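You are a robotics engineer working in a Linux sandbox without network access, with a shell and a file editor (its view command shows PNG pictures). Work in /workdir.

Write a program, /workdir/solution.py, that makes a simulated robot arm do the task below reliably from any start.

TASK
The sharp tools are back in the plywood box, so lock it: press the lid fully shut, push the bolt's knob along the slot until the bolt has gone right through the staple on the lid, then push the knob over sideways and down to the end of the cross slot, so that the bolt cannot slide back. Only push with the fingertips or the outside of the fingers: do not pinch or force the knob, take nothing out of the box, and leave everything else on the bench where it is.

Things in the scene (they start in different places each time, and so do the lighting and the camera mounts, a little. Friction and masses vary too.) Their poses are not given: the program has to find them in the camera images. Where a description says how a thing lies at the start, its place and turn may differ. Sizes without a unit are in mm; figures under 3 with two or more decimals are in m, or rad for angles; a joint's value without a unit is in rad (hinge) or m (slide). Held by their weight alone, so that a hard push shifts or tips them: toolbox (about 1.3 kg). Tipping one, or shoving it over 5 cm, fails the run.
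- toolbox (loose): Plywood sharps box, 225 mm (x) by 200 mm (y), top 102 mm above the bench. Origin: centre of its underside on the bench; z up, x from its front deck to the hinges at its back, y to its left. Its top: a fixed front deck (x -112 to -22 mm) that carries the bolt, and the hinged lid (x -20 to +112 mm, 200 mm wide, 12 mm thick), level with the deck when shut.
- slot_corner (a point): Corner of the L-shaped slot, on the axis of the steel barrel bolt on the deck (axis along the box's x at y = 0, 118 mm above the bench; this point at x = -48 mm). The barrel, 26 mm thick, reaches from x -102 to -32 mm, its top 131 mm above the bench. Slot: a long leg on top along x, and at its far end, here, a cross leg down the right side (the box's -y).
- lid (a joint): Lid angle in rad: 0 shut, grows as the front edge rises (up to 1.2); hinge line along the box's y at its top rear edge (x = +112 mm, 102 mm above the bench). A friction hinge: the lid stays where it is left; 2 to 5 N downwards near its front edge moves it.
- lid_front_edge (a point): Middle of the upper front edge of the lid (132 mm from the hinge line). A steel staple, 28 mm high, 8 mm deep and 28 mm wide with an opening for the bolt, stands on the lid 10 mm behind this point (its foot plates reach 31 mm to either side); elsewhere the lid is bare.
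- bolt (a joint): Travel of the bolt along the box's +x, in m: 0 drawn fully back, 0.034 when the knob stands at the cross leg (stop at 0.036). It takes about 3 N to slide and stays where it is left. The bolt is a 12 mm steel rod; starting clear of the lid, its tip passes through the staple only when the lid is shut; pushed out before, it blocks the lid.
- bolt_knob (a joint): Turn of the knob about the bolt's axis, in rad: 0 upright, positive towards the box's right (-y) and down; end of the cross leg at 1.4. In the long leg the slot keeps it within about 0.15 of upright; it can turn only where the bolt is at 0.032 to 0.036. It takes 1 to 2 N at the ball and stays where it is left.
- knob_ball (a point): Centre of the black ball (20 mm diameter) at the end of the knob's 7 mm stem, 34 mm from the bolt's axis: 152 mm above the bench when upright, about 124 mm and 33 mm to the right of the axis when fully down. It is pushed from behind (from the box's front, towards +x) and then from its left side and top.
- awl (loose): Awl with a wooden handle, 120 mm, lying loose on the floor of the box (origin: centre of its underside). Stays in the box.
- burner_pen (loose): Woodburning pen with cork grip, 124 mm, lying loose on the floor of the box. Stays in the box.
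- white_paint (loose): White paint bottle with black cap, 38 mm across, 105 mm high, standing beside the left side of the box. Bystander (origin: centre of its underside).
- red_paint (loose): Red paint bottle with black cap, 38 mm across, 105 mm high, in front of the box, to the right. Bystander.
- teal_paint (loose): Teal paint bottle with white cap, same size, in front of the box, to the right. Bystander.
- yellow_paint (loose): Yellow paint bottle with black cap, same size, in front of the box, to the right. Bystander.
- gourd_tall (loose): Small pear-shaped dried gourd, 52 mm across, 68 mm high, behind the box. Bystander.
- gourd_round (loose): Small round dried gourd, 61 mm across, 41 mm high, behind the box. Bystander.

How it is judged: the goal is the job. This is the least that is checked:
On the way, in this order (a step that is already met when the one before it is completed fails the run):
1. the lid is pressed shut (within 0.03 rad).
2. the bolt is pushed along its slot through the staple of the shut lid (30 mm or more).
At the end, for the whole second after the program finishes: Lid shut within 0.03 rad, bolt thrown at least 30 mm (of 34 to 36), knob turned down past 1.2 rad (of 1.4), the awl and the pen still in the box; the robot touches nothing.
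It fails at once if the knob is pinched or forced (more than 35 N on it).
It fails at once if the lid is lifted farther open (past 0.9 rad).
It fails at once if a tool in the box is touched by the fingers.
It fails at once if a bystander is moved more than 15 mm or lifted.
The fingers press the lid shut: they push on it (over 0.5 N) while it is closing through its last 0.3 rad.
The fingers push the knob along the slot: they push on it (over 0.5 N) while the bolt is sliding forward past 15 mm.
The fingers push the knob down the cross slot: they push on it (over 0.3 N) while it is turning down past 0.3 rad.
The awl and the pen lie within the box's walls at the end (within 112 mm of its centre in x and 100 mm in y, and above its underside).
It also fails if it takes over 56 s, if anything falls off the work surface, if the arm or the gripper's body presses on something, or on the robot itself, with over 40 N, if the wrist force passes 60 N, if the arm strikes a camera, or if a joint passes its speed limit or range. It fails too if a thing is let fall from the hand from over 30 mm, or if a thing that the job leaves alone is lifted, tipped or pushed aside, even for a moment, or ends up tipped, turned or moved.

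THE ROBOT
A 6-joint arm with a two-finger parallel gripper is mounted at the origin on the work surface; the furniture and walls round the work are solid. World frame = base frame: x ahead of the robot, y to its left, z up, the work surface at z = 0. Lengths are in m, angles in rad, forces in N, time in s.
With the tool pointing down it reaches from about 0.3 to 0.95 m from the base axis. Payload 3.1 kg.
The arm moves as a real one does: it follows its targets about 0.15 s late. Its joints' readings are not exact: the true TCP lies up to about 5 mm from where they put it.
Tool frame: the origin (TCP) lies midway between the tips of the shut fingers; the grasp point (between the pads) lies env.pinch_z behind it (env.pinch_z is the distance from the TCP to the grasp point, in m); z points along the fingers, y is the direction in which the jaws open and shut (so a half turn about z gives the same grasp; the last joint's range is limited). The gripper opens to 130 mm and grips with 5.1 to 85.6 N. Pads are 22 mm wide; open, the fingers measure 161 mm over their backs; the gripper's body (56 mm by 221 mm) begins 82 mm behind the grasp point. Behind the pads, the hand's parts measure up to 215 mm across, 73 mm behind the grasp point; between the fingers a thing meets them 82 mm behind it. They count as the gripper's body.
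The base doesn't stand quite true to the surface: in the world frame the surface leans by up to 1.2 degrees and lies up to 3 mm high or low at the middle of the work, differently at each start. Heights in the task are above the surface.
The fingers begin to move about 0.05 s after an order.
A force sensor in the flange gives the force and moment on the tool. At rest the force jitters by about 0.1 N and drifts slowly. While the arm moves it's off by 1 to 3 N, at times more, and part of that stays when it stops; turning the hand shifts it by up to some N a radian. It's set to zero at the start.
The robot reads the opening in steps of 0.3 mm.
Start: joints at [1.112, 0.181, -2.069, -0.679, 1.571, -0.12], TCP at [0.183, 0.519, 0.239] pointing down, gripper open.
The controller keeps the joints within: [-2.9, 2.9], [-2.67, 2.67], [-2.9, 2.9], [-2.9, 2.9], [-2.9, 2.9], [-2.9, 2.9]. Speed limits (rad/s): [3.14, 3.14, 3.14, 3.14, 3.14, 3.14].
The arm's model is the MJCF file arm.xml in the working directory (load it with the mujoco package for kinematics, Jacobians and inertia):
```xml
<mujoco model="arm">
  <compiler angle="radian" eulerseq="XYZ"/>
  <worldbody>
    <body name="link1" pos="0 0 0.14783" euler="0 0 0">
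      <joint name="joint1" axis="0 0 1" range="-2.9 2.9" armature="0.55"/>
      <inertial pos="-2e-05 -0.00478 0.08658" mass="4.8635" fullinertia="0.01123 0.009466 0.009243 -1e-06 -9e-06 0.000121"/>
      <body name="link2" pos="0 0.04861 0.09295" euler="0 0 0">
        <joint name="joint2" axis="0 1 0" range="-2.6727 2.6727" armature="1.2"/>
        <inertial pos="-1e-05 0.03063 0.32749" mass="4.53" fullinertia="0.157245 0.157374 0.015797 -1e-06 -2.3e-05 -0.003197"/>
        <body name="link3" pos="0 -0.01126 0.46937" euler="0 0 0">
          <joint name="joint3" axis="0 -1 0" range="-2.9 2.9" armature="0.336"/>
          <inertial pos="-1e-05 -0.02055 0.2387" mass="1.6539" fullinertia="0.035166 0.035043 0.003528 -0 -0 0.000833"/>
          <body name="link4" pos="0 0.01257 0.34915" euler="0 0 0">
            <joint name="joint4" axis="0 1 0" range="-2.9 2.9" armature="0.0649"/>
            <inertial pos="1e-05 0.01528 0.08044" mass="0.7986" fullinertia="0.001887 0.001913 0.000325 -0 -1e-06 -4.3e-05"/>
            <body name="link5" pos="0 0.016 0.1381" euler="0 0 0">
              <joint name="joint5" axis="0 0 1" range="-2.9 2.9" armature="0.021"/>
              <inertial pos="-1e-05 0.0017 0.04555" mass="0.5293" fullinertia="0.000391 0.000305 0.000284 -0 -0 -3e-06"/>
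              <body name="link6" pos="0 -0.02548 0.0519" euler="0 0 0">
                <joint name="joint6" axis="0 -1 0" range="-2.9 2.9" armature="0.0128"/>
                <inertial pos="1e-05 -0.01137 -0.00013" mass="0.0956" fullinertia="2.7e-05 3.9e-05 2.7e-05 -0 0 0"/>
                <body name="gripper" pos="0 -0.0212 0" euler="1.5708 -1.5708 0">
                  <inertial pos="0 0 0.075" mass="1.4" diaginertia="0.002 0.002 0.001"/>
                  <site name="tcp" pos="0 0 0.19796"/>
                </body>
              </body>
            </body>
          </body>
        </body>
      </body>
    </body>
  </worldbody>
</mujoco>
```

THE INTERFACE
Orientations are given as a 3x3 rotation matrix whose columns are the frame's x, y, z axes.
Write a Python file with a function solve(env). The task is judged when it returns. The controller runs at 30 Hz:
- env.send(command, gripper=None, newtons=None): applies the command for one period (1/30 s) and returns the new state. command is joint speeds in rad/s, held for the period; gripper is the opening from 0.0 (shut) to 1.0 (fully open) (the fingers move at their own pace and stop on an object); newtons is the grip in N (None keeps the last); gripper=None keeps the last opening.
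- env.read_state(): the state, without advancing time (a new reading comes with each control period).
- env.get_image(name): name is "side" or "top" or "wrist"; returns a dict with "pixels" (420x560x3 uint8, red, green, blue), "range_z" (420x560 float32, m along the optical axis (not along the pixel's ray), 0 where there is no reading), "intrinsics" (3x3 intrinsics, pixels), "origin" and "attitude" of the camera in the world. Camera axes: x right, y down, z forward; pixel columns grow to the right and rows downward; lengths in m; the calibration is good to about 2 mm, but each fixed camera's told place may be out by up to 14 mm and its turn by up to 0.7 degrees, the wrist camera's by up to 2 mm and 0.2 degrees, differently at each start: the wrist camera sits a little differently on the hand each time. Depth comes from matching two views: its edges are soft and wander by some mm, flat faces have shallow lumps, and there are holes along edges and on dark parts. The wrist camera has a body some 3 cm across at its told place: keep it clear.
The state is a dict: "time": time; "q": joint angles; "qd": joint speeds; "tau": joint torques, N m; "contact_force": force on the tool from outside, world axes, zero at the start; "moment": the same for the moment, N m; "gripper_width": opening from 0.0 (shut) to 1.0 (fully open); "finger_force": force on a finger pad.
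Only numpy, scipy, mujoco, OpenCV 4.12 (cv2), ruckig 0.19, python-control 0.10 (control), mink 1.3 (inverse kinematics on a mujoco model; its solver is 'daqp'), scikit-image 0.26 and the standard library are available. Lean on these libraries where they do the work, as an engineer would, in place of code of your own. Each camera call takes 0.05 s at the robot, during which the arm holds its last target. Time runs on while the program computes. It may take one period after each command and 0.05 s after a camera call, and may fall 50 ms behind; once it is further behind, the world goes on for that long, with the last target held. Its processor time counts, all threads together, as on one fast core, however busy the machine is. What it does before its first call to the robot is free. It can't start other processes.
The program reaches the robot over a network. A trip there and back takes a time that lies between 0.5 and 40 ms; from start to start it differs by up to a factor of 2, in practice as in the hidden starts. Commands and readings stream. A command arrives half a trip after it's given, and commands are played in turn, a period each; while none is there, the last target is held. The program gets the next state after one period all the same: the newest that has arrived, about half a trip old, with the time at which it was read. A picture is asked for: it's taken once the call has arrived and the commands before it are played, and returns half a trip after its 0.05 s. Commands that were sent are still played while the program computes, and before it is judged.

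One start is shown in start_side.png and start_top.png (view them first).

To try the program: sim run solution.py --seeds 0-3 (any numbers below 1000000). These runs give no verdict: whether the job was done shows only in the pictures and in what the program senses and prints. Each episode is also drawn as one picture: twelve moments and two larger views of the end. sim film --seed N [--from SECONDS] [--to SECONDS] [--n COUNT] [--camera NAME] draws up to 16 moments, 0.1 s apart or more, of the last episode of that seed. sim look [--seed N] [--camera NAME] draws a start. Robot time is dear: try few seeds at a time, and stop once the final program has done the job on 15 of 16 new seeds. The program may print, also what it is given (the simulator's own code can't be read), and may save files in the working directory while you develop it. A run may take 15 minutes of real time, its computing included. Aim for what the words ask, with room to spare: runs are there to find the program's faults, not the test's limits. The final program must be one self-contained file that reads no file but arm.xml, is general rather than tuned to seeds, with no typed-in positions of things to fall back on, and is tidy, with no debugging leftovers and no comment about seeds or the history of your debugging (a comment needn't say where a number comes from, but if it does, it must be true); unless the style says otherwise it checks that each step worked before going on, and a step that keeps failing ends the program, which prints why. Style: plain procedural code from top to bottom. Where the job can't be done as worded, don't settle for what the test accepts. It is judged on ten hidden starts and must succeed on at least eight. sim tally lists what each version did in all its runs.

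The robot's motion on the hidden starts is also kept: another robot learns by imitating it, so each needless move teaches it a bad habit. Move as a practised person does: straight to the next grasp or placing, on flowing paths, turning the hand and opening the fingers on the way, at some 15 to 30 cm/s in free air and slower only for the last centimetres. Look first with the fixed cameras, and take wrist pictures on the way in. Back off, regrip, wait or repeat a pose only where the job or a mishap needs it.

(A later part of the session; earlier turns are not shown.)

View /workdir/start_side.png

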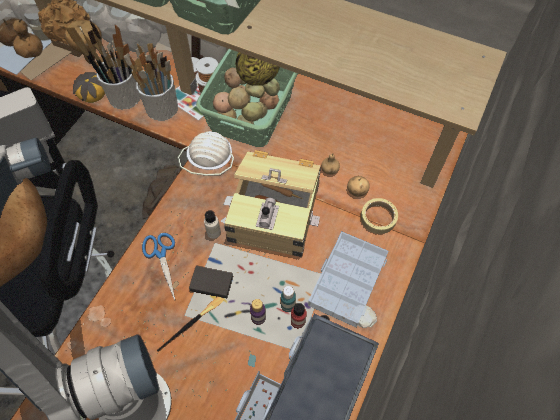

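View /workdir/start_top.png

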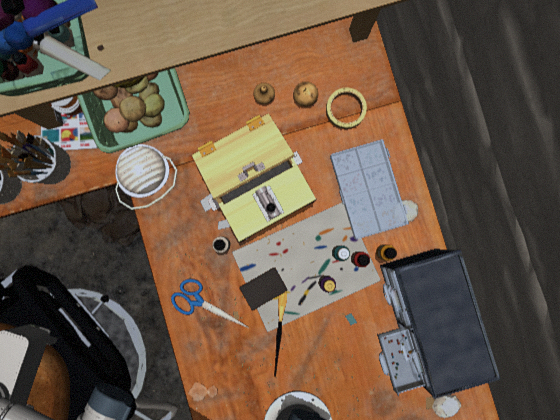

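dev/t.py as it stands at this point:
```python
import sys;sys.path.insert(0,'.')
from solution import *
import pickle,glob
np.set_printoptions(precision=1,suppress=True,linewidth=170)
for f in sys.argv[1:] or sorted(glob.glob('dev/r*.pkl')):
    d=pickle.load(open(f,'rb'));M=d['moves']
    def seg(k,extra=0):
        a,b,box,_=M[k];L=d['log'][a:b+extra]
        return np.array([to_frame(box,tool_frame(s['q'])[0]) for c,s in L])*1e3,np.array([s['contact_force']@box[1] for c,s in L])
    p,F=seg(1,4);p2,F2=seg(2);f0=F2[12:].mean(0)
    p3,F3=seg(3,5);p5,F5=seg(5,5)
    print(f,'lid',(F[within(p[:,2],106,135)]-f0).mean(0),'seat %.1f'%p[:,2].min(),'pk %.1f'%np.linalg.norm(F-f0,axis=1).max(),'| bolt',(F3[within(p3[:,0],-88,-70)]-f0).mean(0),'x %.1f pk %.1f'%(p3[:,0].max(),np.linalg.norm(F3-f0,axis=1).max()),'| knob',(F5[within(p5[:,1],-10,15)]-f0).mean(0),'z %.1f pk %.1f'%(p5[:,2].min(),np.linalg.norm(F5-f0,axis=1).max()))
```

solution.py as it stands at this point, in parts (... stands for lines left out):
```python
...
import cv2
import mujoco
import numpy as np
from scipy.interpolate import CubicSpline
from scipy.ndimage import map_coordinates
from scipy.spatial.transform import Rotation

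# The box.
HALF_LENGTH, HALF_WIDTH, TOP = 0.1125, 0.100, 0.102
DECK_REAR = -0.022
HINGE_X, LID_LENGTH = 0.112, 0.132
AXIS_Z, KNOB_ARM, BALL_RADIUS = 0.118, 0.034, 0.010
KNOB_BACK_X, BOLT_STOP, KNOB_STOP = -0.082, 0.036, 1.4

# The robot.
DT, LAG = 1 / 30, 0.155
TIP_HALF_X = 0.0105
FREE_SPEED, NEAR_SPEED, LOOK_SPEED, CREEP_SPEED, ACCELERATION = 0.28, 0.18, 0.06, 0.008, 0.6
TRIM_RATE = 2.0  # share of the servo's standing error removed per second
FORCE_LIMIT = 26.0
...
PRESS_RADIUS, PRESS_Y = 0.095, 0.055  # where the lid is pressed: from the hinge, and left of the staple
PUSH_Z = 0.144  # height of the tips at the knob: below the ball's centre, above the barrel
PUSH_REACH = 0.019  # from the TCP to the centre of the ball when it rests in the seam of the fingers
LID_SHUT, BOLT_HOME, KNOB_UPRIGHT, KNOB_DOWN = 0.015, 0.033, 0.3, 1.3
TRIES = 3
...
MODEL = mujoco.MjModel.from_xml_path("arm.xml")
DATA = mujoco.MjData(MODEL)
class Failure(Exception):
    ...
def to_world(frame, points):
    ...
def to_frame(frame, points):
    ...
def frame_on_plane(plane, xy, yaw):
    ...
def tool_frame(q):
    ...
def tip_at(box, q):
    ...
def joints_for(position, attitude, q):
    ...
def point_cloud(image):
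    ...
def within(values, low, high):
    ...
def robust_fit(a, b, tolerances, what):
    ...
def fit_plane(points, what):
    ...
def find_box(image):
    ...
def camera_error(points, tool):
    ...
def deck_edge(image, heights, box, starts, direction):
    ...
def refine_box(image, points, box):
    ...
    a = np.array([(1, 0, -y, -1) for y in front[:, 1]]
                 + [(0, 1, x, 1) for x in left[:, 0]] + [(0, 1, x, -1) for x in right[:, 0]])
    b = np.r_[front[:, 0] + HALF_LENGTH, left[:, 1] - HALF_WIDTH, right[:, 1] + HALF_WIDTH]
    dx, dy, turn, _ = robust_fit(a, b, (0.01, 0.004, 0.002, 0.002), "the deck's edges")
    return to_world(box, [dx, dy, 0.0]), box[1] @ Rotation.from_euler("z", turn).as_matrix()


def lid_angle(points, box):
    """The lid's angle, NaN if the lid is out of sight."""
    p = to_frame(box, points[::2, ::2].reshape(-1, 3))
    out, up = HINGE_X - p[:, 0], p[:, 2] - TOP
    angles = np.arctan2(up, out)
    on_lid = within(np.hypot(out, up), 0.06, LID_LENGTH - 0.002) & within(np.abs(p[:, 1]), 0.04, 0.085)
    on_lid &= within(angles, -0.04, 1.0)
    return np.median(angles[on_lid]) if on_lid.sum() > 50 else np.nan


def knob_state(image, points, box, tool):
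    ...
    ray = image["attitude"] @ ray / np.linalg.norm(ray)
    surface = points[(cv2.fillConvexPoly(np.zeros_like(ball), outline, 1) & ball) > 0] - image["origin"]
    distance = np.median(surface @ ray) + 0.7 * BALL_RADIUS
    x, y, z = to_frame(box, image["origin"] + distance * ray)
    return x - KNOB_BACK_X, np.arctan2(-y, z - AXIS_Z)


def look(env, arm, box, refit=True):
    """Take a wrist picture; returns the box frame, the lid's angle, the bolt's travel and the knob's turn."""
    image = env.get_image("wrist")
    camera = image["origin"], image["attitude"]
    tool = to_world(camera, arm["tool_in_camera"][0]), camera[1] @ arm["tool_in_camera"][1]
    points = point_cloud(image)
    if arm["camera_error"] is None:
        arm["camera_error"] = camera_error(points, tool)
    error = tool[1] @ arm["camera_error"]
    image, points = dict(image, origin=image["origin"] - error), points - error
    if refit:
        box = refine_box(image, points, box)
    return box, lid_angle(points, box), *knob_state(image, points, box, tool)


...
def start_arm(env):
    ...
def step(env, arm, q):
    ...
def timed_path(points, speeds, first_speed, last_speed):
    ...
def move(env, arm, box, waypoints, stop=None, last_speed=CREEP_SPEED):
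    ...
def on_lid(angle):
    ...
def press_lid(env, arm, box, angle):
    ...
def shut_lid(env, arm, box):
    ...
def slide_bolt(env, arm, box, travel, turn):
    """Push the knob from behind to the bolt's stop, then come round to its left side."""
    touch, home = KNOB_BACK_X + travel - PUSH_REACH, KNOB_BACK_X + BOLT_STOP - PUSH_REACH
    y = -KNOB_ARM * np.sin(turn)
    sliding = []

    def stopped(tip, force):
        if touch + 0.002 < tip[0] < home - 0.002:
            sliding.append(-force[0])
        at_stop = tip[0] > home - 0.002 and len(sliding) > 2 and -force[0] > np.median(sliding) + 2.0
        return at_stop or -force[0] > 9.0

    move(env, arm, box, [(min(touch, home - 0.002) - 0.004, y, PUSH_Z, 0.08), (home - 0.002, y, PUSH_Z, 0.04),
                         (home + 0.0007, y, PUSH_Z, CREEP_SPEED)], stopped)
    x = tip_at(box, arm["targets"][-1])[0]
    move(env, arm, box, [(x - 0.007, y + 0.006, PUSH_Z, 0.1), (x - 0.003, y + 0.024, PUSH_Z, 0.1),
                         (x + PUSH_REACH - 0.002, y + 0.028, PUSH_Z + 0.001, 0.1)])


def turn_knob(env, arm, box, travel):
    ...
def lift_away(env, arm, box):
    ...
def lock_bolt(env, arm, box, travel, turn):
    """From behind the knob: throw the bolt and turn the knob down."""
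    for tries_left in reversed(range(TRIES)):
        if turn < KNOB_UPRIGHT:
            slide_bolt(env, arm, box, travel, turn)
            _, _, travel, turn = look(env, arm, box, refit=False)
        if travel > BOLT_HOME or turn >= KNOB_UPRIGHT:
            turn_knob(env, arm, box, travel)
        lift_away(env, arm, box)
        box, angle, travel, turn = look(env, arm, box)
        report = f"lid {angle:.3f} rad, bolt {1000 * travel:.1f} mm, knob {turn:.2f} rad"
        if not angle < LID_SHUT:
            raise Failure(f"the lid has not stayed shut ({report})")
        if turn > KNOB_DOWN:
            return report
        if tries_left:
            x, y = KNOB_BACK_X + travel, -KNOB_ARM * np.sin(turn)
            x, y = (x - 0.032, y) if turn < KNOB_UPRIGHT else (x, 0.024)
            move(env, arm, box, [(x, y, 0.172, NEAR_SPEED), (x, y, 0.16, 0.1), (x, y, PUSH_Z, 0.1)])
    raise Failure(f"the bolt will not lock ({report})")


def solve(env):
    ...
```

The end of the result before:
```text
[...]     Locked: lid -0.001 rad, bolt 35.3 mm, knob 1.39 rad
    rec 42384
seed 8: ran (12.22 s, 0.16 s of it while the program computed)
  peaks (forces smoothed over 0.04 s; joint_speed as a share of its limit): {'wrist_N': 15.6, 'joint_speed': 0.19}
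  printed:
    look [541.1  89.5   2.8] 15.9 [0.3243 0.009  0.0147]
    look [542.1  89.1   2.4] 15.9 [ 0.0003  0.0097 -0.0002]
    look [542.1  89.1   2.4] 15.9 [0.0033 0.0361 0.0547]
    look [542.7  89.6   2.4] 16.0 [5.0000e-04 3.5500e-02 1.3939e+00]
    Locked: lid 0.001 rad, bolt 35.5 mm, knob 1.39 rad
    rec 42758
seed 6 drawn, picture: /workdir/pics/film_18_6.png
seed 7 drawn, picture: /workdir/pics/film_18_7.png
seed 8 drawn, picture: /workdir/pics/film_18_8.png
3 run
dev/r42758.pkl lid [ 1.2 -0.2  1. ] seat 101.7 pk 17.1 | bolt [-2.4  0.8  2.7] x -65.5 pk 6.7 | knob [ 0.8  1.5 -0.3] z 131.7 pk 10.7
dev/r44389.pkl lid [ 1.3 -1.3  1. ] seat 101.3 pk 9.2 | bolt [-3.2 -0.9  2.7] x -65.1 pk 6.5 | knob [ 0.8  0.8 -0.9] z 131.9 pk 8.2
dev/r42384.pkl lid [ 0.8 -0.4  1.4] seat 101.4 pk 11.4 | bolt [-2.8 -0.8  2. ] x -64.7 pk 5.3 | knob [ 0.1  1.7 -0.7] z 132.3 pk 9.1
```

```bash
cd /workdir; python3 - <<'E'
s=open('solution.py').read()
def rep(a,b):
    global s
    assert a in s,a
    s=s.replace(a,b)
rep('''def lid_angle(''','''def box_by_staple(points, box):
    """The box frame moved along x to match the staple of the shut lid, in case the box has slid."""
    p = to_frame(box, points.reshape(-1, 3))
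    staple = p[within(p[:, 0], -0.02, 0.035) & (np.abs(p[:, 1]) < 0.012) & (np.abs(p[:, 2] - STAPLE_TOP) < 0.003)]
    if len(staple) < 50:
        raise Failure("cannot see the staple")
    far_face = np.percentile(staple[:, 0], 97)
    x = np.median(staple[staple[:, 0] > far_face - 0.01, 0])
    return to_world(box, [x - STAPLE_X, 0.0, 0.0]), box[1]


def lid_angle(''')
rep('AXIS_Z, KNOB_ARM','STAPLE_X, STAPLE_TOP = -0.010, 0.130\nAXIS_Z, KNOB_ARM')
rep('box, refit=True):','box, deck_in_view=True):')
rep('''    if refit:
        box = refine_box(image, points, box)
''','''    box = refine_box(image, points, box) if deck_in_view else box_by_staple(points, box)
''')
rep('_, _, travel, turn = look(env, arm, box, refit=False)','box, _, travel, turn = look(env, arm, box, deck_in_view=False)')
open('solution.py','w').write(s)
E
sed -i 's/refit/deck_in_view/g' dev/wrap.py
cat > dev/t2.py <<'E'
import sys;sys.path.insert(0,'.')
from solution import *
import pickle,glob
for f in sorted(glob.glob('dev/r*.pkl')):
    d=pickle.load(open(f,'rb'));W=[(im,s) for n,im,s,i in d['ims'] if n=='wrist']
    if len(W)!=5: continue
    b=d['moves'][3][2];b=refine_box(W[2][0],point_cloud(W[2][0]),b);b4=refine_box(W[4][0],point_cloud(W[4][0]),b)
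    print(f,[round(to_frame(bb,box_by_staple(point_cloud(W[k][0]),bb)[0])[0]*1e3,2) for k,bb in((3,b),(4,b4))],(to_frame(b,b4[0])*1e3).round(1))
E
python3 dev/t2.py
```

```text
dev/r41653.pkl [np.float64(0.37), np.float64(-0.14)] [0.6 0.2 0.2]
dev/r42384.pkl [np.float64(0.95), np.float64(-0.1)] [ 1.4 -0.2  0.1]
dev/r42607.pkl [np.float64(0.45), np.float64(-0.27)] [ 0.7 -0.2 -0.1]
dev/r42758.pkl [np.float64(0.15), np.float64(-0.21)] [0.6 0.1 0. ]
dev/r44389.pkl [np.float64(0.58), np.float64(-0.35)] [ 0.3  0.1 -0.2]
dev/r44858.pkl [np.float64(0.52), np.float64(0.23)] [0.7 0.6 0.1]
dev/r45857.pkl [np.float64(0.72), np.float64(-0.21)] [ 0.7 -0.1 -0.1]
dev/r46171.pkl [np.float64(0.95), np.float64(-0.0)] [1.  0.1 0.3]
```

```bash
cd /workdir; sed -i 's/(home + 0.0007, y, PUSH_Z, CREEP_SPEED)/(home, y, PUSH_Z, CREEP_SPEED)/' solution.py; sim run solution.py --seeds 100-107; cat solution.py
```

```text
seed 100: ran (12.14 s, 0.12 s of it while the program computed)
  peaks (forces smoothed over 0.04 s; joint_speed as a share of its limit): {'wrist_N': 15.25, 'joint_speed': 0.18}
  printed:
    Locked: lid 0.000 rad, bolt 35.5 mm, knob 1.39 rad
seed 101: ran (12.44 s, 0.12 s of it while the program computed)
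  peaks (forces smoothed over 0.04 s; joint_speed as a share of its limit): {'wrist_N': 12.01, 'joint_speed': 0.19}
  printed:
    Locked: lid 0.001 rad, bolt 35.1 mm, knob 1.40 rad
seed 102: ran (12.17 s, 0.12 s of it while the program computed)
  peaks (forces smoothed over 0.04 s; joint_speed as a share of its limit): {'wrist_N': 12.35, 'joint_speed': 0.18}
  printed:
    Locked: lid 0.001 rad, bolt 36.0 mm, knob 1.39 rad
seed 103: ran (12.15 s, 0.12 s of it while the program computed)
  peaks (forces smoothed over 0.04 s; joint_speed as a share of its limit): {'wrist_N': 14.32, 'joint_speed': 0.2}
  printed:
    Locked: lid 0.000 rad, bolt 34.8 mm, knob 1.39 rad
seed 104: ran (12.69 s, 0.12 s of it while the program computed)
  peaks (forces smoothed over 0.04 s; joint_speed as a share of its limit): {'wrist_N': 10.76, 'joint_speed': 0.18}
  printed:
    Locked: lid -0.001 rad, bolt 35.9 mm, knob 1.40 rad
seed 105: ran (12.02 s, 0.1 s of it while the program computed)
  peaks (forces smoothed over 0.04 s; joint_speed as a share of its limit): {'wrist_N': 11.05, 'joint_speed': 0.18}
  printed:
    Locked: lid 0.001 rad, bolt 35.7 mm, knob 1.39 rad
seed 106: ran (12.54 s, 0.09 s of it while the program computed)
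  peaks (forces smoothed over 0.04 s; joint_speed as a share of its limit): {'wrist_N': 10.47, 'joint_speed': 0.19}
  printed:
    Locked: lid 0.001 rad, bolt 35.6 mm, knob 1.40 rad
seed 107: ran (12.3 s, 0.1 s of it while the program computed)
  peaks (forces smoothed over 0.04 s; joint_speed as a share of its limit): {'wrist_N': 13.63, 'joint_speed': 0.2}
  printed:
    Locked: lid -0.001 rad, bolt 35.6 mm, knob 1.39 rad
seed 100 drawn, picture: /workdir/pics/film_26_100.png
seed 101 drawn, picture: /workdir/pics/film_26_101.png
seed 102 drawn, picture: /workdir/pics/film_26_102.png
seed 103 drawn, picture: /workdir/pics/film_26_103.png
seed 104 drawn, picture: /workdir/pics/film_26_104.png
seed 105 drawn, picture: /workdir/pics/film_26_105.png
seed 106 drawn, picture: /workdir/pics/film_26_106.png
seed 107 drawn, picture: /workdir/pics/film_26_107.png
8 run
"""Lock the sharps box with the shut fingertips: lid down, bolt home, knob over.

Paths are laid out in the box's frame (x to the hinges, y to its left, z up), in metres.
The hand points down with its x axis along the box's x, so the wrist camera looks at the
work from the side of the hinges.
"""
import cv2
import mujoco
import numpy as np
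from scipy.interpolate import CubicSpline
from scipy.ndimage import map_coordinates
from scipy.spatial.transform import Rotation

# The box.
HALF_LENGTH, HALF_WIDTH, TOP = 0.1125, 0.100, 0.102
DECK_REAR = -0.022
HINGE_X, LID_LENGTH = 0.112, 0.132
STAPLE_X, STAPLE_TOP = -0.010, 0.130
AXIS_Z, KNOB_ARM, BALL_RADIUS = 0.118, 0.034, 0.010
KNOB_BACK_X, BOLT_STOP, KNOB_STOP = -0.082, 0.036, 1.4

# The robot.
DT, LAG = 1 / 30, 0.155
TIP_HALF_X = 0.0105
FREE_SPEED, NEAR_SPEED, LOOK_SPEED, CREEP_SPEED, ACCELERATION = 0.28, 0.18, 0.06, 0.008, 0.6
TRIM_RATE = 2.0  # share of the servo's standing error removed per second
FORCE_LIMIT = 26.0

# The job.
PRESS_RADIUS, PRESS_Y = 0.095, 0.055  # where the lid is pressed: from the hinge, and left of the staple
PUSH_Z = 0.144  # height of the tips at the knob: below the ball's centre, above the barrel
PUSH_REACH = 0.019  # from the TCP to the centre of the ball when it rests in the seam of the fingers
LID_SHUT, BOLT_HOME, KNOB_UPRIGHT, KNOB_DOWN = 0.015, 0.033, 0.3, 1.3
TRIES = 3

cv2.setNumThreads(1)
MODEL = mujoco.MjModel.from_xml_path("arm.xml")
DATA = mujoco.MjData(MODEL)


class Failure(Exception):
    """The job cannot go on; the message says why."""


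# ---------------------------------------------------------------- frames and kinematics

def to_world(frame, points):
    return np.asarray(points) @ frame[1].T + frame[0]


def to_frame(frame, points):
    return (points - frame[0]) @ frame[1]


def frame_on_plane(plane, xy, yaw):
    """The frame (origin, axes) that stands on the plane z = plane . (x, y, 1)."""
    z = np.array([-plane[0], -plane[1], 1.0])
    y = np.cross(z, [np.cos(yaw), np.sin(yaw), 0.0])
    axes = np.column_stack([np.cross(y, z), y, z])
    return np.r_[xy, plane @ np.r_[xy, 1.0]], axes / np.linalg.norm(axes, axis=0)


def tool_frame(q):
    DATA.qpos[:] = q
    mujoco.mj_kinematics(MODEL, DATA)
    return DATA.site_xpos[0].copy(), DATA.site_xmat[0].reshape(3, 3).copy()


def tip_at(box, q):
    return to_frame(box, tool_frame(q)[0])


def joints_for(position, attitude, q):
    """Inverse kinematics for a pose close to that of q."""
    jacobian = np.zeros((6, 6))
    for _ in range(3):
        p, r = tool_frame(q)
        mujoco.mj_comPos(MODEL, DATA)
        mujoco.mj_jacSite(MODEL, DATA, jacobian[:3], jacobian[3:], 0)
        error = np.r_[position - p, Rotation.from_matrix(attitude @ r.T).as_rotvec()]
        q = q + np.linalg.solve(jacobian, error)
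    return q


# ---------------------------------------------------------------- seeing

def point_cloud(image):
    """The world point of each pixel, NaN where there is no reading."""
    k, depth = image["intrinsics"], image["range_z"]
    v, u = np.indices(depth.shape)
    z = np.where(depth > 0, depth, np.nan)
    points = np.dstack([(u - k[0, 2]) / k[0, 0] * z, (v - k[1, 2]) / k[1, 1] * z, z])
    return to_world((image["origin"], image["attitude"]), points)


def within(values, low, high):
    return (values > low) & (values < high)


def robust_fit(a, b, tolerances, what):
    """Least squares for a x = b, refitted to the rows within each tolerance in turn."""
    keep = np.ones(len(b), bool)
    for tolerance in tolerances:
        if keep.sum() < 20:
            raise Failure(f"cannot make out {what}")
        x = np.linalg.lstsq(a[keep], b[keep], rcond=None)[0]
        keep = np.abs(a @ x - b) < tolerance
    return x


def fit_plane(points, what):
    a = np.column_stack([points[:, :2], np.ones(len(points))])
    return robust_fit(a, points[:, 2], (0.02, 0.01, 0.005, 0.004, 0.004), what)


def find_box(image):
    """Rough box frame from a fixed camera: match a level deck and a raised lid to the heights."""
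    cell, cells, corner, half = 0.006, 150, np.array([0.05, -0.45]), 29
    points = point_cloud(image).reshape(-1, 3)
    bench = fit_plane(points[np.abs(points[:, 2]) < 0.04][::16], "the bench")
    points = points[within(points[:, :2] - corner, 0, cell * cells).all(axis=1)]
    height = points[:, 2] - points[:, :2] @ bench[:2] - bench[2]
    i, j = ((points[:, :2] - corner) / cell).astype(int).T
    layers = np.zeros((cells, cells, 3), np.float32)
    kinds = np.abs(height - TOP) < 0.009, within(height, TOP + 0.009, TOP + LID_LENGTH), height > 0.07
    for layer, kind in enumerate(kinds):
        layers[i[kind], j[kind], layer] = 1

    grid = (np.indices((2 * half + 1, 2 * half + 1)) - half) * cell
    matches = []
    for yaw in np.radians(np.arange(-90, 91, 4)):
        x = grid[0] * np.cos(yaw) + grid[1] * np.sin(yaw)
        y = np.abs(grid[1] * np.cos(yaw) - grid[0] * np.sin(yaw))
        deck = within(x, -HALF_LENGTH, DECK_REAR) & within(y, 0.015, HALF_WIDTH)
        lid = within(x, 0.02, 0.08) & (y < HALF_WIDTH)
        rim = within(np.maximum(np.abs(x) - HALF_LENGTH, y - HALF_WIDTH), 0, 0.02)
        template = np.dstack([deck, lid, -1.0 * rim]) / (deck.sum() + lid.sum())
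        scores = cv2.matchTemplate(layers, template.astype(np.float32), cv2.TM_CCORR)
        _, score, _, (column, row) = cv2.minMaxLoc(scores)
        matches.append((score, row, column, yaw))
    score, row, column, yaw = max(matches)
    if score < 0.55:
        return None
    return frame_on_plane(bench, corner + (np.array([row, column]) + half + 0.5) * cell, yaw)


def camera_error(points, tool):
    """How far the wrist camera misplaces things across the hand, judged by the shut fingertips."""
    p = to_frame(tool, points.reshape(-1, 3))
    tips = p[within(p[:, 2], -0.021, -0.006) & within(p[:, 0], 0.004, 0.018) & (np.abs(p[:, 1]) < 0.02)]
    if len(tips) < 100:
        raise Failure("cannot see the fingertips")
    return np.array([np.percentile(tips[:, 0], 70) - TIP_HALF_X, np.percentile(tips[:, 1], [5, 95]).mean(), 0.0])


def deck_edge(image, heights, box, starts, direction):
    """Walk over the deck from each start and return the points (x, y) where it drops away."""
    steps = np.arange(0, 0.08, 0.0005)
    xy = starts[:, None] + steps[:, None] * np.array(direction)
    world = to_world(box, np.dstack([xy, np.full(xy.shape[:2], TOP)]))
    pixels = to_frame((image["origin"], image["attitude"]), world) @ image["intrinsics"].T
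    rows, columns = pixels[..., 1] / pixels[..., 2], pixels[..., 0] / pixels[..., 2]
    edge = []
    for line, rise in zip(xy, map_coordinates(heights, [rows, columns], order=0, cval=1.0) - TOP):
        end = np.argmax(np.abs(rise) > 0.008)
        seen = np.flatnonzero(np.isfinite(rise[:end]))
        if len(seen) > 4 and rise[end] < 0 and end - seen[-1] < 10:
            edge.append((line[seen[-1]] + line[end]) / 2)
    return np.reshape(edge, (-1, 2))


def refine_box(image, points, box):
    """The box frame fitted to the deck's face and its front and side edges in a wrist picture."""
    p = to_frame(box, points[::3, ::3].reshape(-1, 3))
    deck = p[within(p[:, 0], -0.1, -0.035) & within(np.abs(p[:, 1]), 0.03, 0.09) & (np.abs(p[:, 2] - TOP) < 0.03)]
    if len(deck) < 100:
        raise Failure("the deck is not where it was expected")
    deck = deck[np.abs(deck[:, 2] - np.median(deck[:, 2])) < 0.004]
    origin, axes = frame_on_plane(fit_plane(deck, "the deck"), np.zeros(2), 0.0)
    box = to_world(box, origin - TOP * axes[:, 2]), box[1] @ axes
    heights = to_frame(box, points)[..., 2]

    across, along = np.arange(-0.09, 0.09, 0.002), np.arange(-0.105, -0.028, 0.002)
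    front = deck_edge(image, heights, box, np.c_[np.full(len(across), -0.07), across], (-1, 0))
    left = deck_edge(image, heights, box, np.c_[along, np.full(len(along), 0.06)], (0, 1))
    right = deck_edge(image, heights, box, np.c_[along, np.full(len(along), -0.06)], (0, -1))
    if min(len(front), len(left), len(right)) < 6:
        raise Failure("cannot make out the deck's edges")
    # The unknowns: shift in x and y, turn, and how much the depth picture fattens an edge.
    a = np.array([(1, 0, -y, -1) for y in front[:, 1]]
                 + [(0, 1, x, 1) for x in left[:, 0]] + [(0, 1, x, -1) for x in right[:, 0]])
    b = np.r_[front[:, 0] + HALF_LENGTH, left[:, 1] - HALF_WIDTH, right[:, 1] + HALF_WIDTH]
    dx, dy, turn, _ = robust_fit(a, b, (0.01, 0.004, 0.002, 0.002), "the deck's edges")
    return to_world(box, [dx, dy, 0.0]), box[1] @ Rotation.from_euler("z", turn).as_matrix()


def box_by_staple(points, box):
    """The box frame moved along x to match the staple of the shut lid, in case the box has slid."""
    p = to_frame(box, points.reshape(-1, 3))
    staple = p[within(p[:, 0], -0.02, 0.035) & (np.abs(p[:, 1]) < 0.012) & (np.abs(p[:, 2] - STAPLE_TOP) < 0.003)]
    if len(staple) < 50:
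        raise Failure("cannot see the staple")
    far_face = np.percentile(staple[:, 0], 97)
    x = np.median(staple[staple[:, 0] > far_face - 0.01, 0])
    return to_world(box, [x - STAPLE_X, 0.0, 0.0]), box[1]


def lid_angle(points, box):
    """The lid's angle, NaN if the lid is out of sight."""
    p = to_frame(box, points[::2, ::2].reshape(-1, 3))
    out, up = HINGE_X - p[:, 0], p[:, 2] - TOP
    angles = np.arctan2(up, out)
    on_lid = within(np.hypot(out, up), 0.06, LID_LENGTH - 0.002) & within(np.abs(p[:, 1]), 0.04, 0.085)
    on_lid &= within(angles, -0.04, 1.0)
    return np.median(angles[on_lid]) if on_lid.sum() > 50 else np.nan


def knob_state(image, points, box, tool):
    """The bolt's travel and the knob's turn, from the outline and the range of the ball."""
    p, at_hand = to_frame(box, points), to_frame(tool, points)
    fingers = (at_hand[..., 2] < 0.004) & (at_hand[..., 0] < TIP_HALF_X + 0.003) & (np.abs(at_hand[..., 1]) < 0.014)
    ball = (within(np.hypot(p[..., 1], p[..., 2] - AXIS_Z), KNOB_ARM - 0.009, KNOB_ARM + 0.014)
            & within(p[..., 0], -0.1, -0.03) & (p[..., 2] > AXIS_Z) & ~fingers).astype(np.uint8)
    ball = cv2.morphologyEx(ball, cv2.MORPH_OPEN, np.ones((3, 3)))
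    blobs = cv2.findContours(cv2.morphologyEx(ball, cv2.MORPH_CLOSE, np.ones((9, 9))),
                             cv2.RETR_EXTERNAL, cv2.CHAIN_APPROX_NONE)[0]
    if not blobs:
        raise Failure("cannot see the knob")
    outline = cv2.convexHull(max(blobs, key=cv2.contourArea))
    moments = cv2.moments(outline)
    ray = np.linalg.solve(image["intrinsics"], [moments["m10"], moments["m01"], moments["m00"]])
    ray = image["attitude"] @ ray / np.linalg.norm(ray)
    surface = points[(cv2.fillConvexPoly(np.zeros_like(ball), outline, 1) & ball) > 0] - image["origin"]
    distance = np.median(surface @ ray) + 0.7 * BALL_RADIUS
    x, y, z = to_frame(box, image["origin"] + distance * ray)
    return x - KNOB_BACK_X, np.arctan2(-y, z - AXIS_Z)


def look(env, arm, box, deck_in_view=True):
    """Take a wrist picture; returns the box frame, the lid's angle, the bolt's travel and the knob's turn."""
    image = env.get_image("wrist")
    camera = image["origin"], image["attitude"]
    tool = to_world(camera, arm["tool_in_camera"][0]), camera[1] @ arm["tool_in_camera"][1]
    points = point_cloud(image)
    if arm["camera_error"] is None:
        arm["camera_error"] = camera_error(points, tool)
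    error = tool[1] @ arm["camera_error"]
    image, points = dict(image, origin=image["origin"] - error), points - error
    box = refine_box(image, points, box) if deck_in_view else box_by_staple(points, box)
    return box, lid_angle(points, box), *knob_state(image, points, box, tool)


# ---------------------------------------------------------------- moving

def start_arm(env):
    """The record of the arm's recent targets and readings, begun while it stands still."""
    image, state = env.get_image("wrist"), env.read_state()
    camera = image["origin"], image["attitude"]
    position, attitude = tool_frame(state["q"])
    return {"state": state, "times": [state["time"]], "targets": [state["q"]], "speed": 0.0,
            "forces": [state["contact_force"]], "camera_error": None,
            "tool_in_camera": (to_frame(camera, position), camera[1].T @ attitude)}


def step(env, arm, q):
    """Send the arm on to q, trimming away the servo's standing error."""
    state = arm["state"]
    due = [np.interp(state["time"] - LAG, arm["times"], joint) for joint in np.transpose(arm["targets"])]
    speeds = (q - arm["targets"][-1]) / DT + TRIM_RATE * (due - state["q"])
    arm["state"] = env.send(speeds, gripper=0.0, newtons=20.0)
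    arm["times"] = arm["times"][-15:] + [arm["state"]["time"]]
    arm["targets"] = arm["targets"][-15:] + [q]
    arm["forces"] = arm["forces"][-7:] + [arm["state"]["contact_force"]]


def timed_path(points, speeds, first_speed, last_speed):
    """Points one period apart on a spline, and the share of the way gone at each."""
    knots = np.r_[0, np.cumsum(np.linalg.norm(np.diff(points, axis=0), axis=1))]
    spline = CubicSpline(knots, points, bc_type="natural")
    s = np.linspace(0, knots[-1], 300)
    first, second = spline(s, 1), spline(s, 2)
    curvature = np.linalg.norm(np.cross(first, second), axis=1) / np.linalg.norm(first, axis=1) ** 3
    v = np.minimum(speeds[np.searchsorted(knots[1:-1], s)], np.sqrt(ACCELERATION / (curvature + 1e-6)))
    v[0], v[-1] = first_speed, last_speed
    ds = np.linalg.norm(np.diff(spline(s), axis=0), axis=1)
    for i in range(len(ds)):
        v[i + 1] = min(v[i + 1], np.sqrt(v[i] ** 2 + 2 * ACCELERATION * ds[i]))
    for i in reversed(range(len(ds))):
        v[i] = min(v[i], np.sqrt(v[i + 1] ** 2 + 2 * ACCELERATION * ds[i]))
    t = np.r_[0, np.cumsum(2 * ds / (v[1:] + v[:-1]))]
    gone = np.interp(np.linspace(0, t[-1], int(np.ceil(t[-1] / DT)) + 1)[1:], t, s)
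    return spline(gone), gone / knots[-1]


def move(env, arm, box, waypoints, stop=None, last_speed=CREEP_SPEED):
    """Flow through waypoints (x, y, z, top speed on the way there), squaring the hand to the box.

    stop(tip, force), with both in the box's frame, may end the move early; returns whether it did.
    """
    waypoints = np.array(waypoints)
    position, attitude = tool_frame(arm["targets"][-1])
    turn = Rotation.from_matrix(box[1] @ np.diag([1.0, -1.0, -1.0]) @ attitude.T).as_rotvec()
    path, shares = timed_path(np.vstack([position, to_world(box, waypoints[:, :3])]),
                              waypoints[:, 3], arm["speed"], last_speed)
    arm["speed"] = last_speed
    force_before = np.mean(arm["forces"], axis=0)
    for point, share in zip(path, shares):
        turned = Rotation.from_rotvec(turn * share).as_matrix() @ attitude
        step(env, arm, joints_for(point, turned, arm["targets"][-1]))
        force = (np.mean(arm["forces"][-2:], axis=0) - force_before) @ box[1]
        if np.linalg.norm(force) > FORCE_LIMIT:
            for q in arm["targets"][-2::-1]:
                step(env, arm, q)
            raise Failure("the hand ran into something")
        if stop is not None and stop(tip_at(box, arm["state"]["q"]), force):
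            return True
    return False


# ---------------------------------------------------------------- the lid

def on_lid(angle):
    """Where the TCP is when the tips rest on the lid at this angle."""
    return HINGE_X - PRESS_RADIUS * np.cos(angle) + TIP_HALF_X, PRESS_Y, TOP + PRESS_RADIUS * np.sin(angle)


def press_lid(env, arm, box, angle):
    """Come over the lid's front edge and follow its arc down until it seats."""
    edge_x, edge_z = HINGE_X - LID_LENGTH * np.cos(angle), TOP + LID_LENGTH * np.sin(angle)
    path = [(edge_x, PRESS_Y, edge_z + 0.032, NEAR_SPEED), (*on_lid(angle + 0.09), 0.13)]
    path += [(*on_lid(a), 0.09) for a in np.arange(angle - 0.1, 0.17, -0.15)]
    path += [(*on_lid(0.1), 0.09), (*on_lid(0.03), 0.035), (*on_lid(-0.06), CREEP_SPEED)]
    if move(env, arm, box, path, lambda tip, force: tip[2] < TOP + 0.006 and force[2] > 6.0):
        # The height at which the lid seats shows the wrist camera's error along the fingers.
        error = arm["camera_error"][2] + tip_at(box, arm["state"]["q"])[2] - TOP
        arm["camera_error"][2] = np.clip(error, -0.003, 0.003)


def shut_lid(env, arm, box):
    """Shut the lid and come round behind the knob; returns the box frame and the knob's state."""
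    way_in = []
    for _ in range(TRIES):
        move(env, arm, box, way_in + [(-0.055, 0.062, 0.245, FREE_SPEED)], last_speed=LOOK_SPEED)
        box, angle, _, _ = look(env, arm, box)
        if np.isnan(angle):
            raise Failure("cannot see the lid")
        press_lid(env, arm, box, angle)
        move(env, arm, box, [(0.022, PRESS_Y, TOP + 0.015, NEAR_SPEED), (-0.04, 0.049, PUSH_Z - 0.002, NEAR_SPEED),
                             (-0.1, 0.033, PUSH_Z + 0.001, NEAR_SPEED), (-0.114, 0.002, PUSH_Z, NEAR_SPEED)])
        box, angle, travel, turn = look(env, arm, box)
        if angle < LID_SHUT:
            return box, travel, turn
        way_in = [(-0.11, 0.015, 0.185, NEAR_SPEED)]
    raise Failure(f"the lid will not shut (it stands at {angle:.3f} rad)")


# ---------------------------------------------------------------- the bolt

def slide_bolt(env, arm, box, travel, turn):
    """Push the knob from behind to the bolt's stop, then come round to its left side."""
    touch, home = KNOB_BACK_X + travel - PUSH_REACH, KNOB_BACK_X + BOLT_STOP - PUSH_REACH
    y = -KNOB_ARM * np.sin(turn)
    sliding = []

    def stopped(tip, force):
        if touch + 0.002 < tip[0] < home - 0.002:
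            sliding.append(-force[0])
        at_stop = tip[0] > home - 0.002 and len(sliding) > 2 and -force[0] > np.median(sliding) + 2.0
        return at_stop or -force[0] > 9.0

    move(env, arm, box, [(min(touch, home - 0.002) - 0.004, y, PUSH_Z, 0.08), (home - 0.002, y, PUSH_Z, 0.04),
                         (home, y, PUSH_Z, CREEP_SPEED)], stopped)
    x = tip_at(box, arm["targets"][-1])[0]
    move(env, arm, box, [(x - 0.007, y + 0.006, PUSH_Z, 0.1), (x - 0.003, y + 0.024, PUSH_Z, 0.1),
                         (x + PUSH_REACH - 0.002, y + 0.028, PUSH_Z + 0.001, 0.1)])


def turn_knob(env, arm, box, travel):
    """Sweep the knob over with the outside of a finger, ride on to its top and press it to its stop."""
    x = KNOB_BACK_X + travel
    seat = AXIS_Z + KNOB_ARM * np.cos(KNOB_STOP) + BALL_RADIUS
    path = [(x, 0.016, PUSH_Z + 0.001, 0.04), (x, 0.0, PUSH_Z + 0.001, 0.05), (x, -0.018, PUSH_Z - 0.0005, 0.05),
            (x, -0.028, seat + 0.005, 0.04), (x, -0.031, seat, 0.025), (x, -0.0315, seat - 0.005, CREEP_SPEED)]
    move(env, arm, box, path, lambda tip, force: (tip[2] < seat + 0.003 and force[2] > 4.0) or force[1] > 7.0)


def lift_away(env, arm, box):
    """Rise clear of the knob to where the wrist camera sees the whole lock."""
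    x, y, z = tip_at(box, arm["targets"][-1])
    move(env, arm, box, [(x, y, z + 0.012, NEAR_SPEED), (x - 0.005, y, 0.168, NEAR_SPEED),
                         (-0.072, y, 0.19, NEAR_SPEED)])


def lock_bolt(env, arm, box, travel, turn):
    """From behind the knob: throw the bolt and turn the knob down."""
    for tries_left in reversed(range(TRIES)):
        if turn < KNOB_UPRIGHT:
            slide_bolt(env, arm, box, travel, turn)
            box, _, travel, turn = look(env, arm, box, deck_in_view=False)
        if travel > BOLT_HOME or turn >= KNOB_UPRIGHT:
            turn_knob(env, arm, box, travel)
        lift_away(env, arm, box)
        box, angle, travel, turn = look(env, arm, box)
        report = f"lid {angle:.3f} rad, bolt {1000 * travel:.1f} mm, knob {turn:.2f} rad"
        if not angle < LID_SHUT:
            raise Failure(f"the lid has not stayed shut ({report})")
        if turn > KNOB_DOWN:
            return report
        if tries_left:
            x, y = KNOB_BACK_X + travel, -KNOB_ARM * np.sin(turn)
            x, y = (x - 0.032, y) if turn < KNOB_UPRIGHT else (x, 0.024)
            move(env, arm, box, [(x, y, 0.172, NEAR_SPEED), (x, y, 0.16, 0.1), (x, y, PUSH_Z, 0.1)])
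    raise Failure(f"the bolt will not lock ({report})")


def solve(env):
    try:
        box = find_box(env.get_image("top")) or find_box(env.get_image("side"))
        if box is None:
            raise Failure("neither fixed camera shows the box")
        arm = start_arm(env)
        box, travel, turn = shut_lid(env, arm, box)
        print("Locked:", lock_bolt(env, arm, box, travel, turn))
    except Failure as failure:
        print("Stopped:", failure)
```

```bash
cd /workdir; sim run solution.py --seeds 108-115 | grep -v drawn; sim tally; python3 - <<'E'
import cv2,glob,numpy as np
W=[];S=[]
for s in range(100,116):
    im=cv2.imread(glob.glob(f'pics/film_*_{s}.png')[0])
    W.append(im[735:1000,60:480])
    S.append(cv2.resize(np.hstack([im[55:200,85:215],im[505:650,985:1115]]),None,fx=1.8,fy=1.8,interpolation=cv2.INTER_CUBIC))
for n,L in(('a',W),('b',S)): cv2.imwrite(f'dev/{n}.png',np.vstack([np.hstack(L[i:i+4]) for i in range(0,16,4)]))
E
```

View /workdir/dev/a.png

View /workdir/dev/b.png

```text
seed 108: ran (12.3 s, 0.12 s of it while the program computed)
  peaks (forces smoothed over 0.04 s; joint_speed as a share of its limit): {'wrist_N': 11.55, 'joint_speed': 0.18}
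  printed:
    Locked: lid -0.002 rad, bolt 34.9 mm, knob 1.40 rad
seed 109: ran (12.74 s, 0.12 s of it while the program computed)
  peaks (forces smoothed over 0.04 s; joint_speed as a share of its limit): {'wrist_N': 11.35, 'joint_speed': 0.18}
  printed:
    Locked: lid -0.000 rad, bolt 35.5 mm, knob 1.39 rad
seed 110: ran (12.31 s, 0.12 s of it while the program computed)
  peaks (forces smoothed over 0.04 s; joint_speed as a share of its limit): {'wrist_N': 11.39, 'joint_speed': 0.19}
  printed:
    Locked: lid -0.003 rad, bolt 35.6 mm, knob 1.39 rad
seed 111: ran (12.33 s, 0.12 s of it while the program computed)
  peaks (forces smoothed over 0.04 s; joint_speed as a share of its limit): {'wrist_N': 9.29, 'joint_speed': 0.2}
  printed:
    Locked: lid -0.001 rad, bolt 35.5 mm, knob 1.40 rad
seed 112: ran (12.75 s, 0.11 s of it while the program computed)
  peaks (forces smoothed over 0.04 s; joint_speed as a share of its limit): {'wrist_N': 11.78, 'joint_speed': 0.18}
  printed:
    Locked: lid 0.000 rad, bolt 35.3 mm, knob 1.40 rad
seed 113: ran (12.6 s, 0.12 s of it while the program computed)
  peaks (forces smoothed over 0.04 s; joint_speed as a share of its limit): {'wrist_N': 11.5, 'joint_speed': 0.19}
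  printed:
    Locked: lid -0.001 rad, bolt 35.0 mm, knob 1.39 rad
seed 114: ran (12.3 s, 0.12 s of it while the program computed)
  peaks (forces smoothed over 0.04 s; joint_speed as a share of its limit): {'wrist_N': 10.67, 'joint_speed': 0.2}
  printed:
    Locked: lid -0.001 rad, bolt 35.5 mm, knob 1.40 rad
seed 115: ran (12.28 s, 0.12 s of it while the program computed)
  peaks (forces smoothed over 0.04 s; joint_speed as a share of its limit): {'wrist_N': 11.08, 'joint_speed': 0.2}
  printed:
    Locked: lid 0.001 rad, bolt 36.1 mm, knob 1.39 rad
8 run
version 1, cap.py: 6 runs, on seeds 0-5; peak wrist force 0 N, highest fall 0 mm, largest shift of a thing to be left alone 0 mm
version 2, cap.py: 2 runs, on seeds 0-1; peak wrist force 1 N, highest fall 0 mm, largest shift of a thing to be left alone 0 mm
version 3, run.py: 1 runs, on seeds 0; peak wrist force 1 N, highest fall 0 mm, largest shift of a thing to be left alone 0 mm
version 4, run.py: 1 runs, on seeds 0; peak wrist force 13 N, highest fall 0 mm, largest shift of a thing to be left alone 0 mm
version 5, run.py: 4 runs, on seeds 1-4; peak wrist force 16 N, highest fall 0 mm, largest shift of a thing to be left alone 0 mm
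version 6, runf.py: 1 runs, on seeds 5; peak wrist force 14 N, highest fall 0 mm, largest shift of a thing to be left alone 0 mm
version 7, run.py: 3 runs, on seeds 6-8; peak wrist force 16 N, highest fall 0 mm, largest shift of a thing to be left alone 0 mm
version 8, solution.py as it stands: 16 runs, on seeds 100-115; peak wrist force 15 N, highest fall 0 mm, largest shift of a thing to be left alone 0 mm
```

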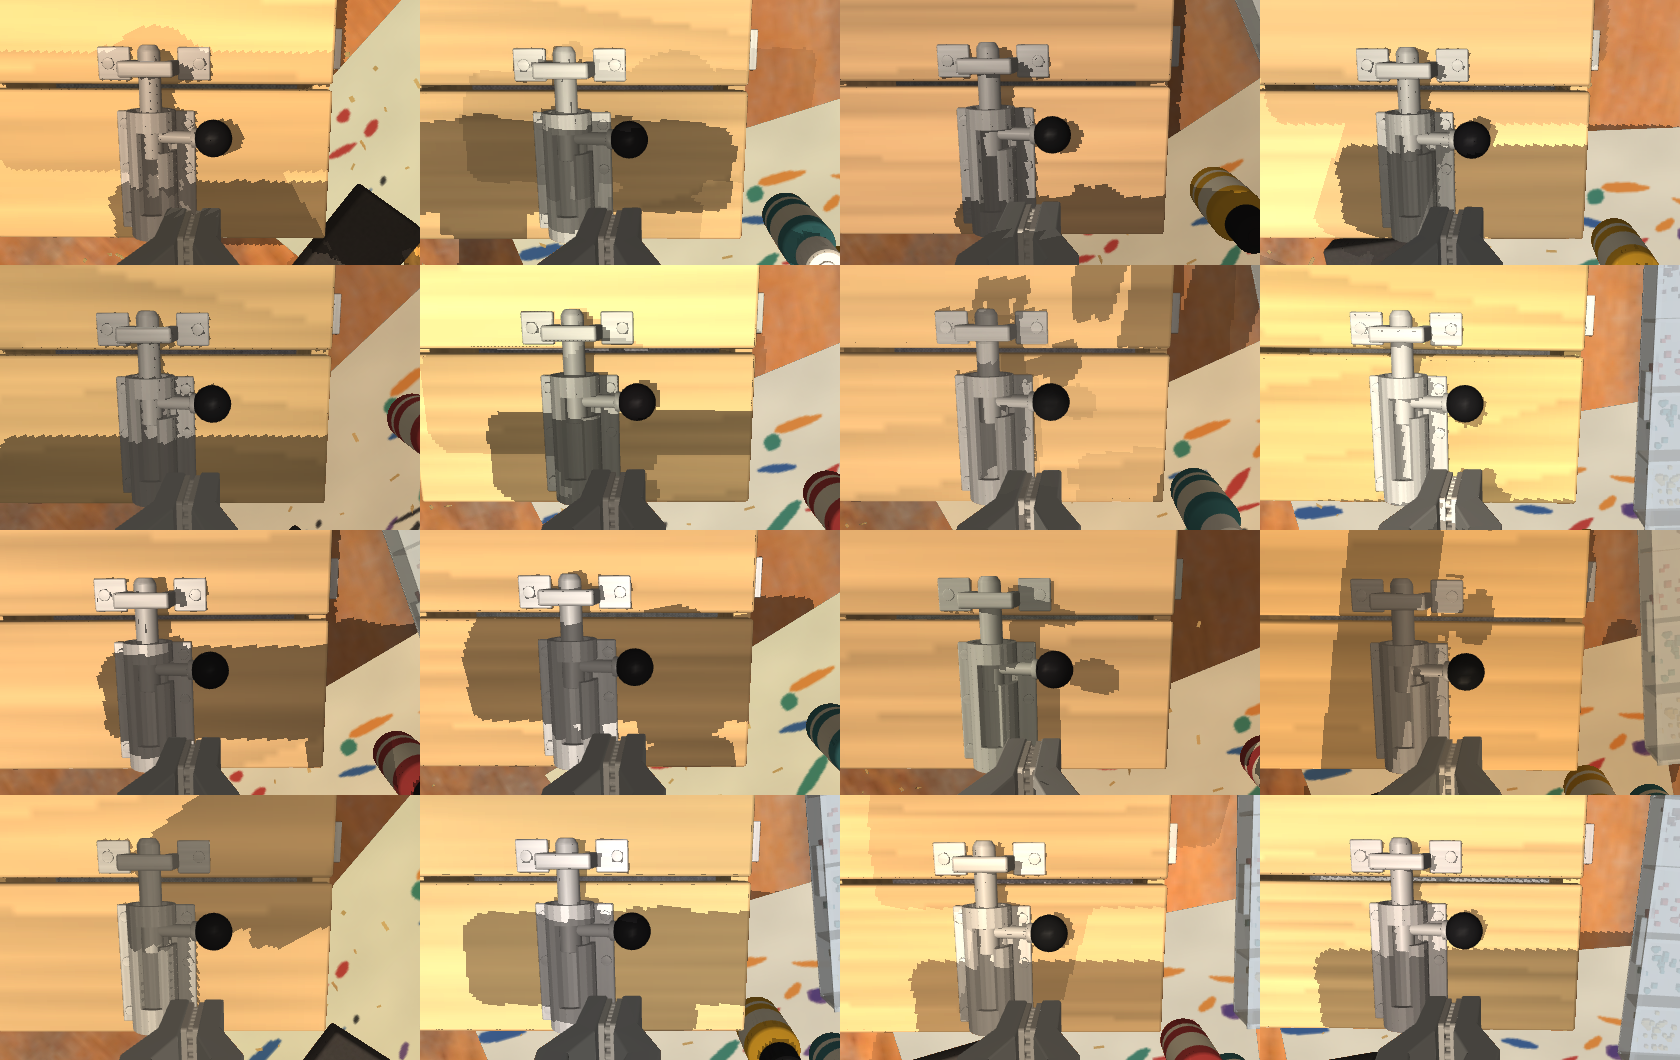

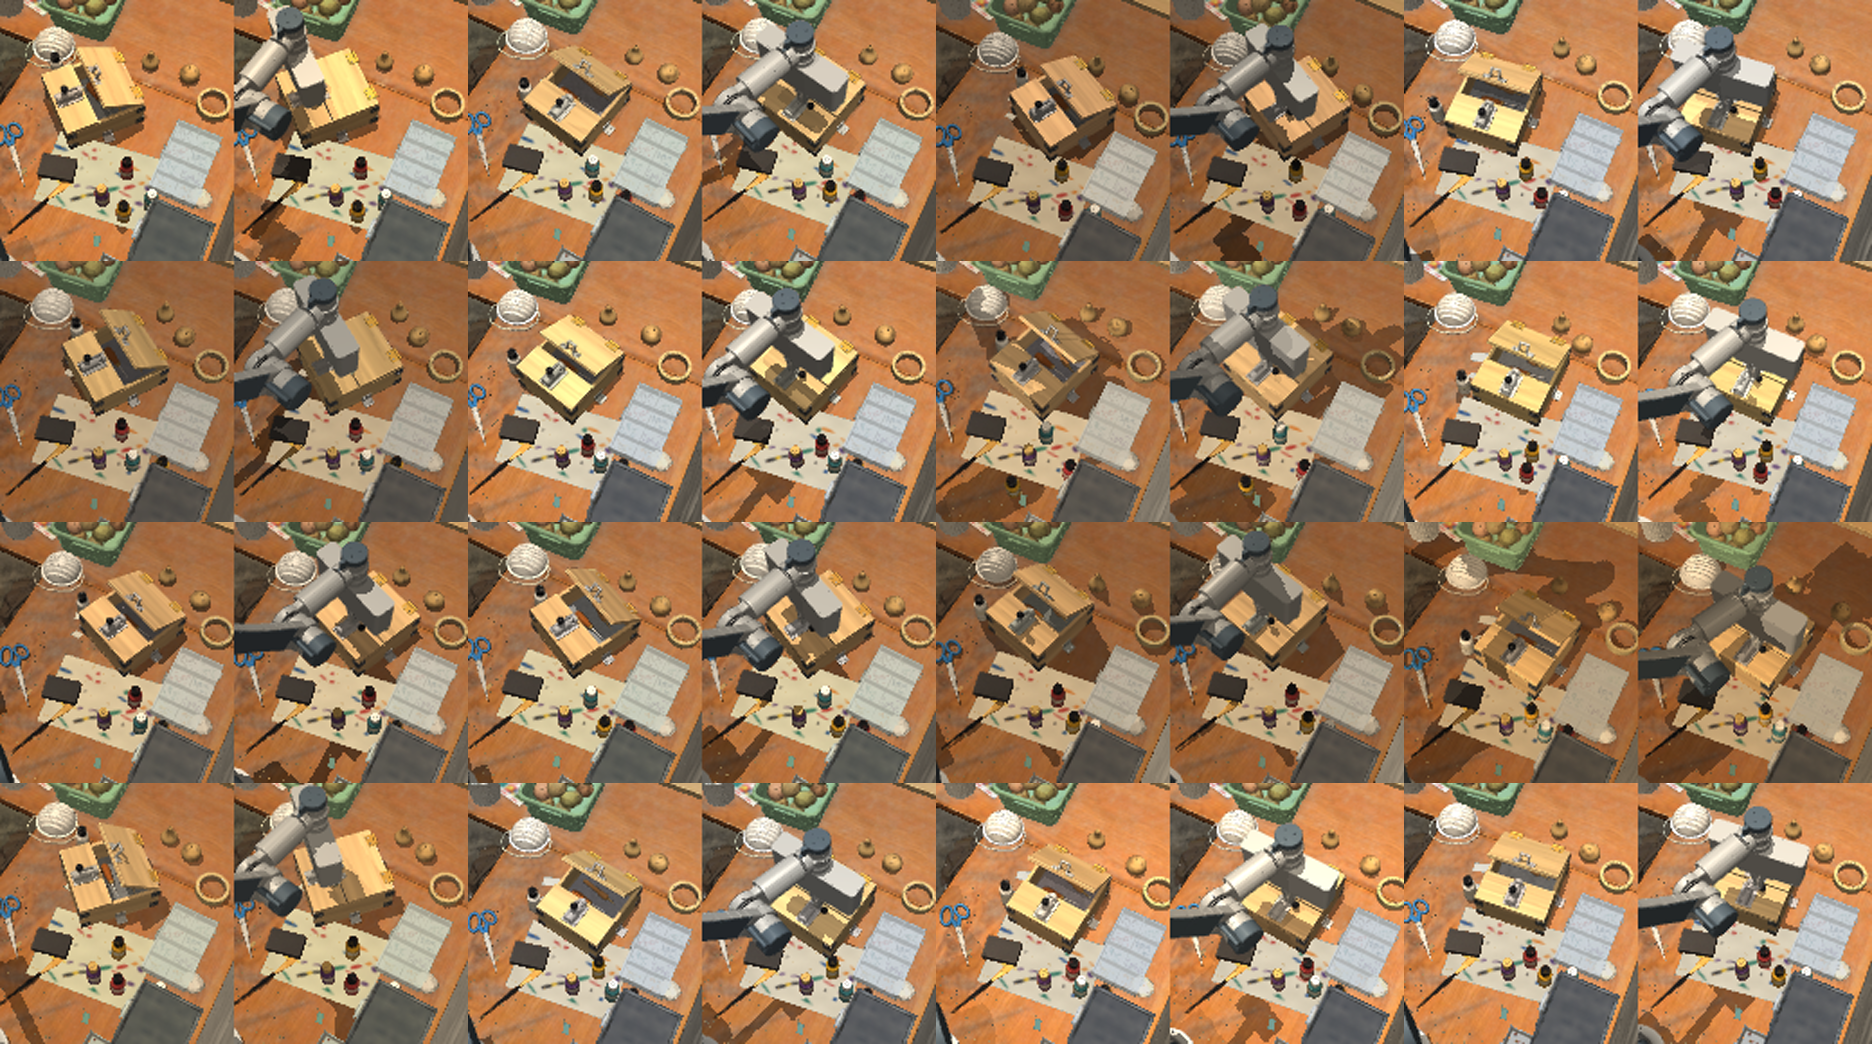

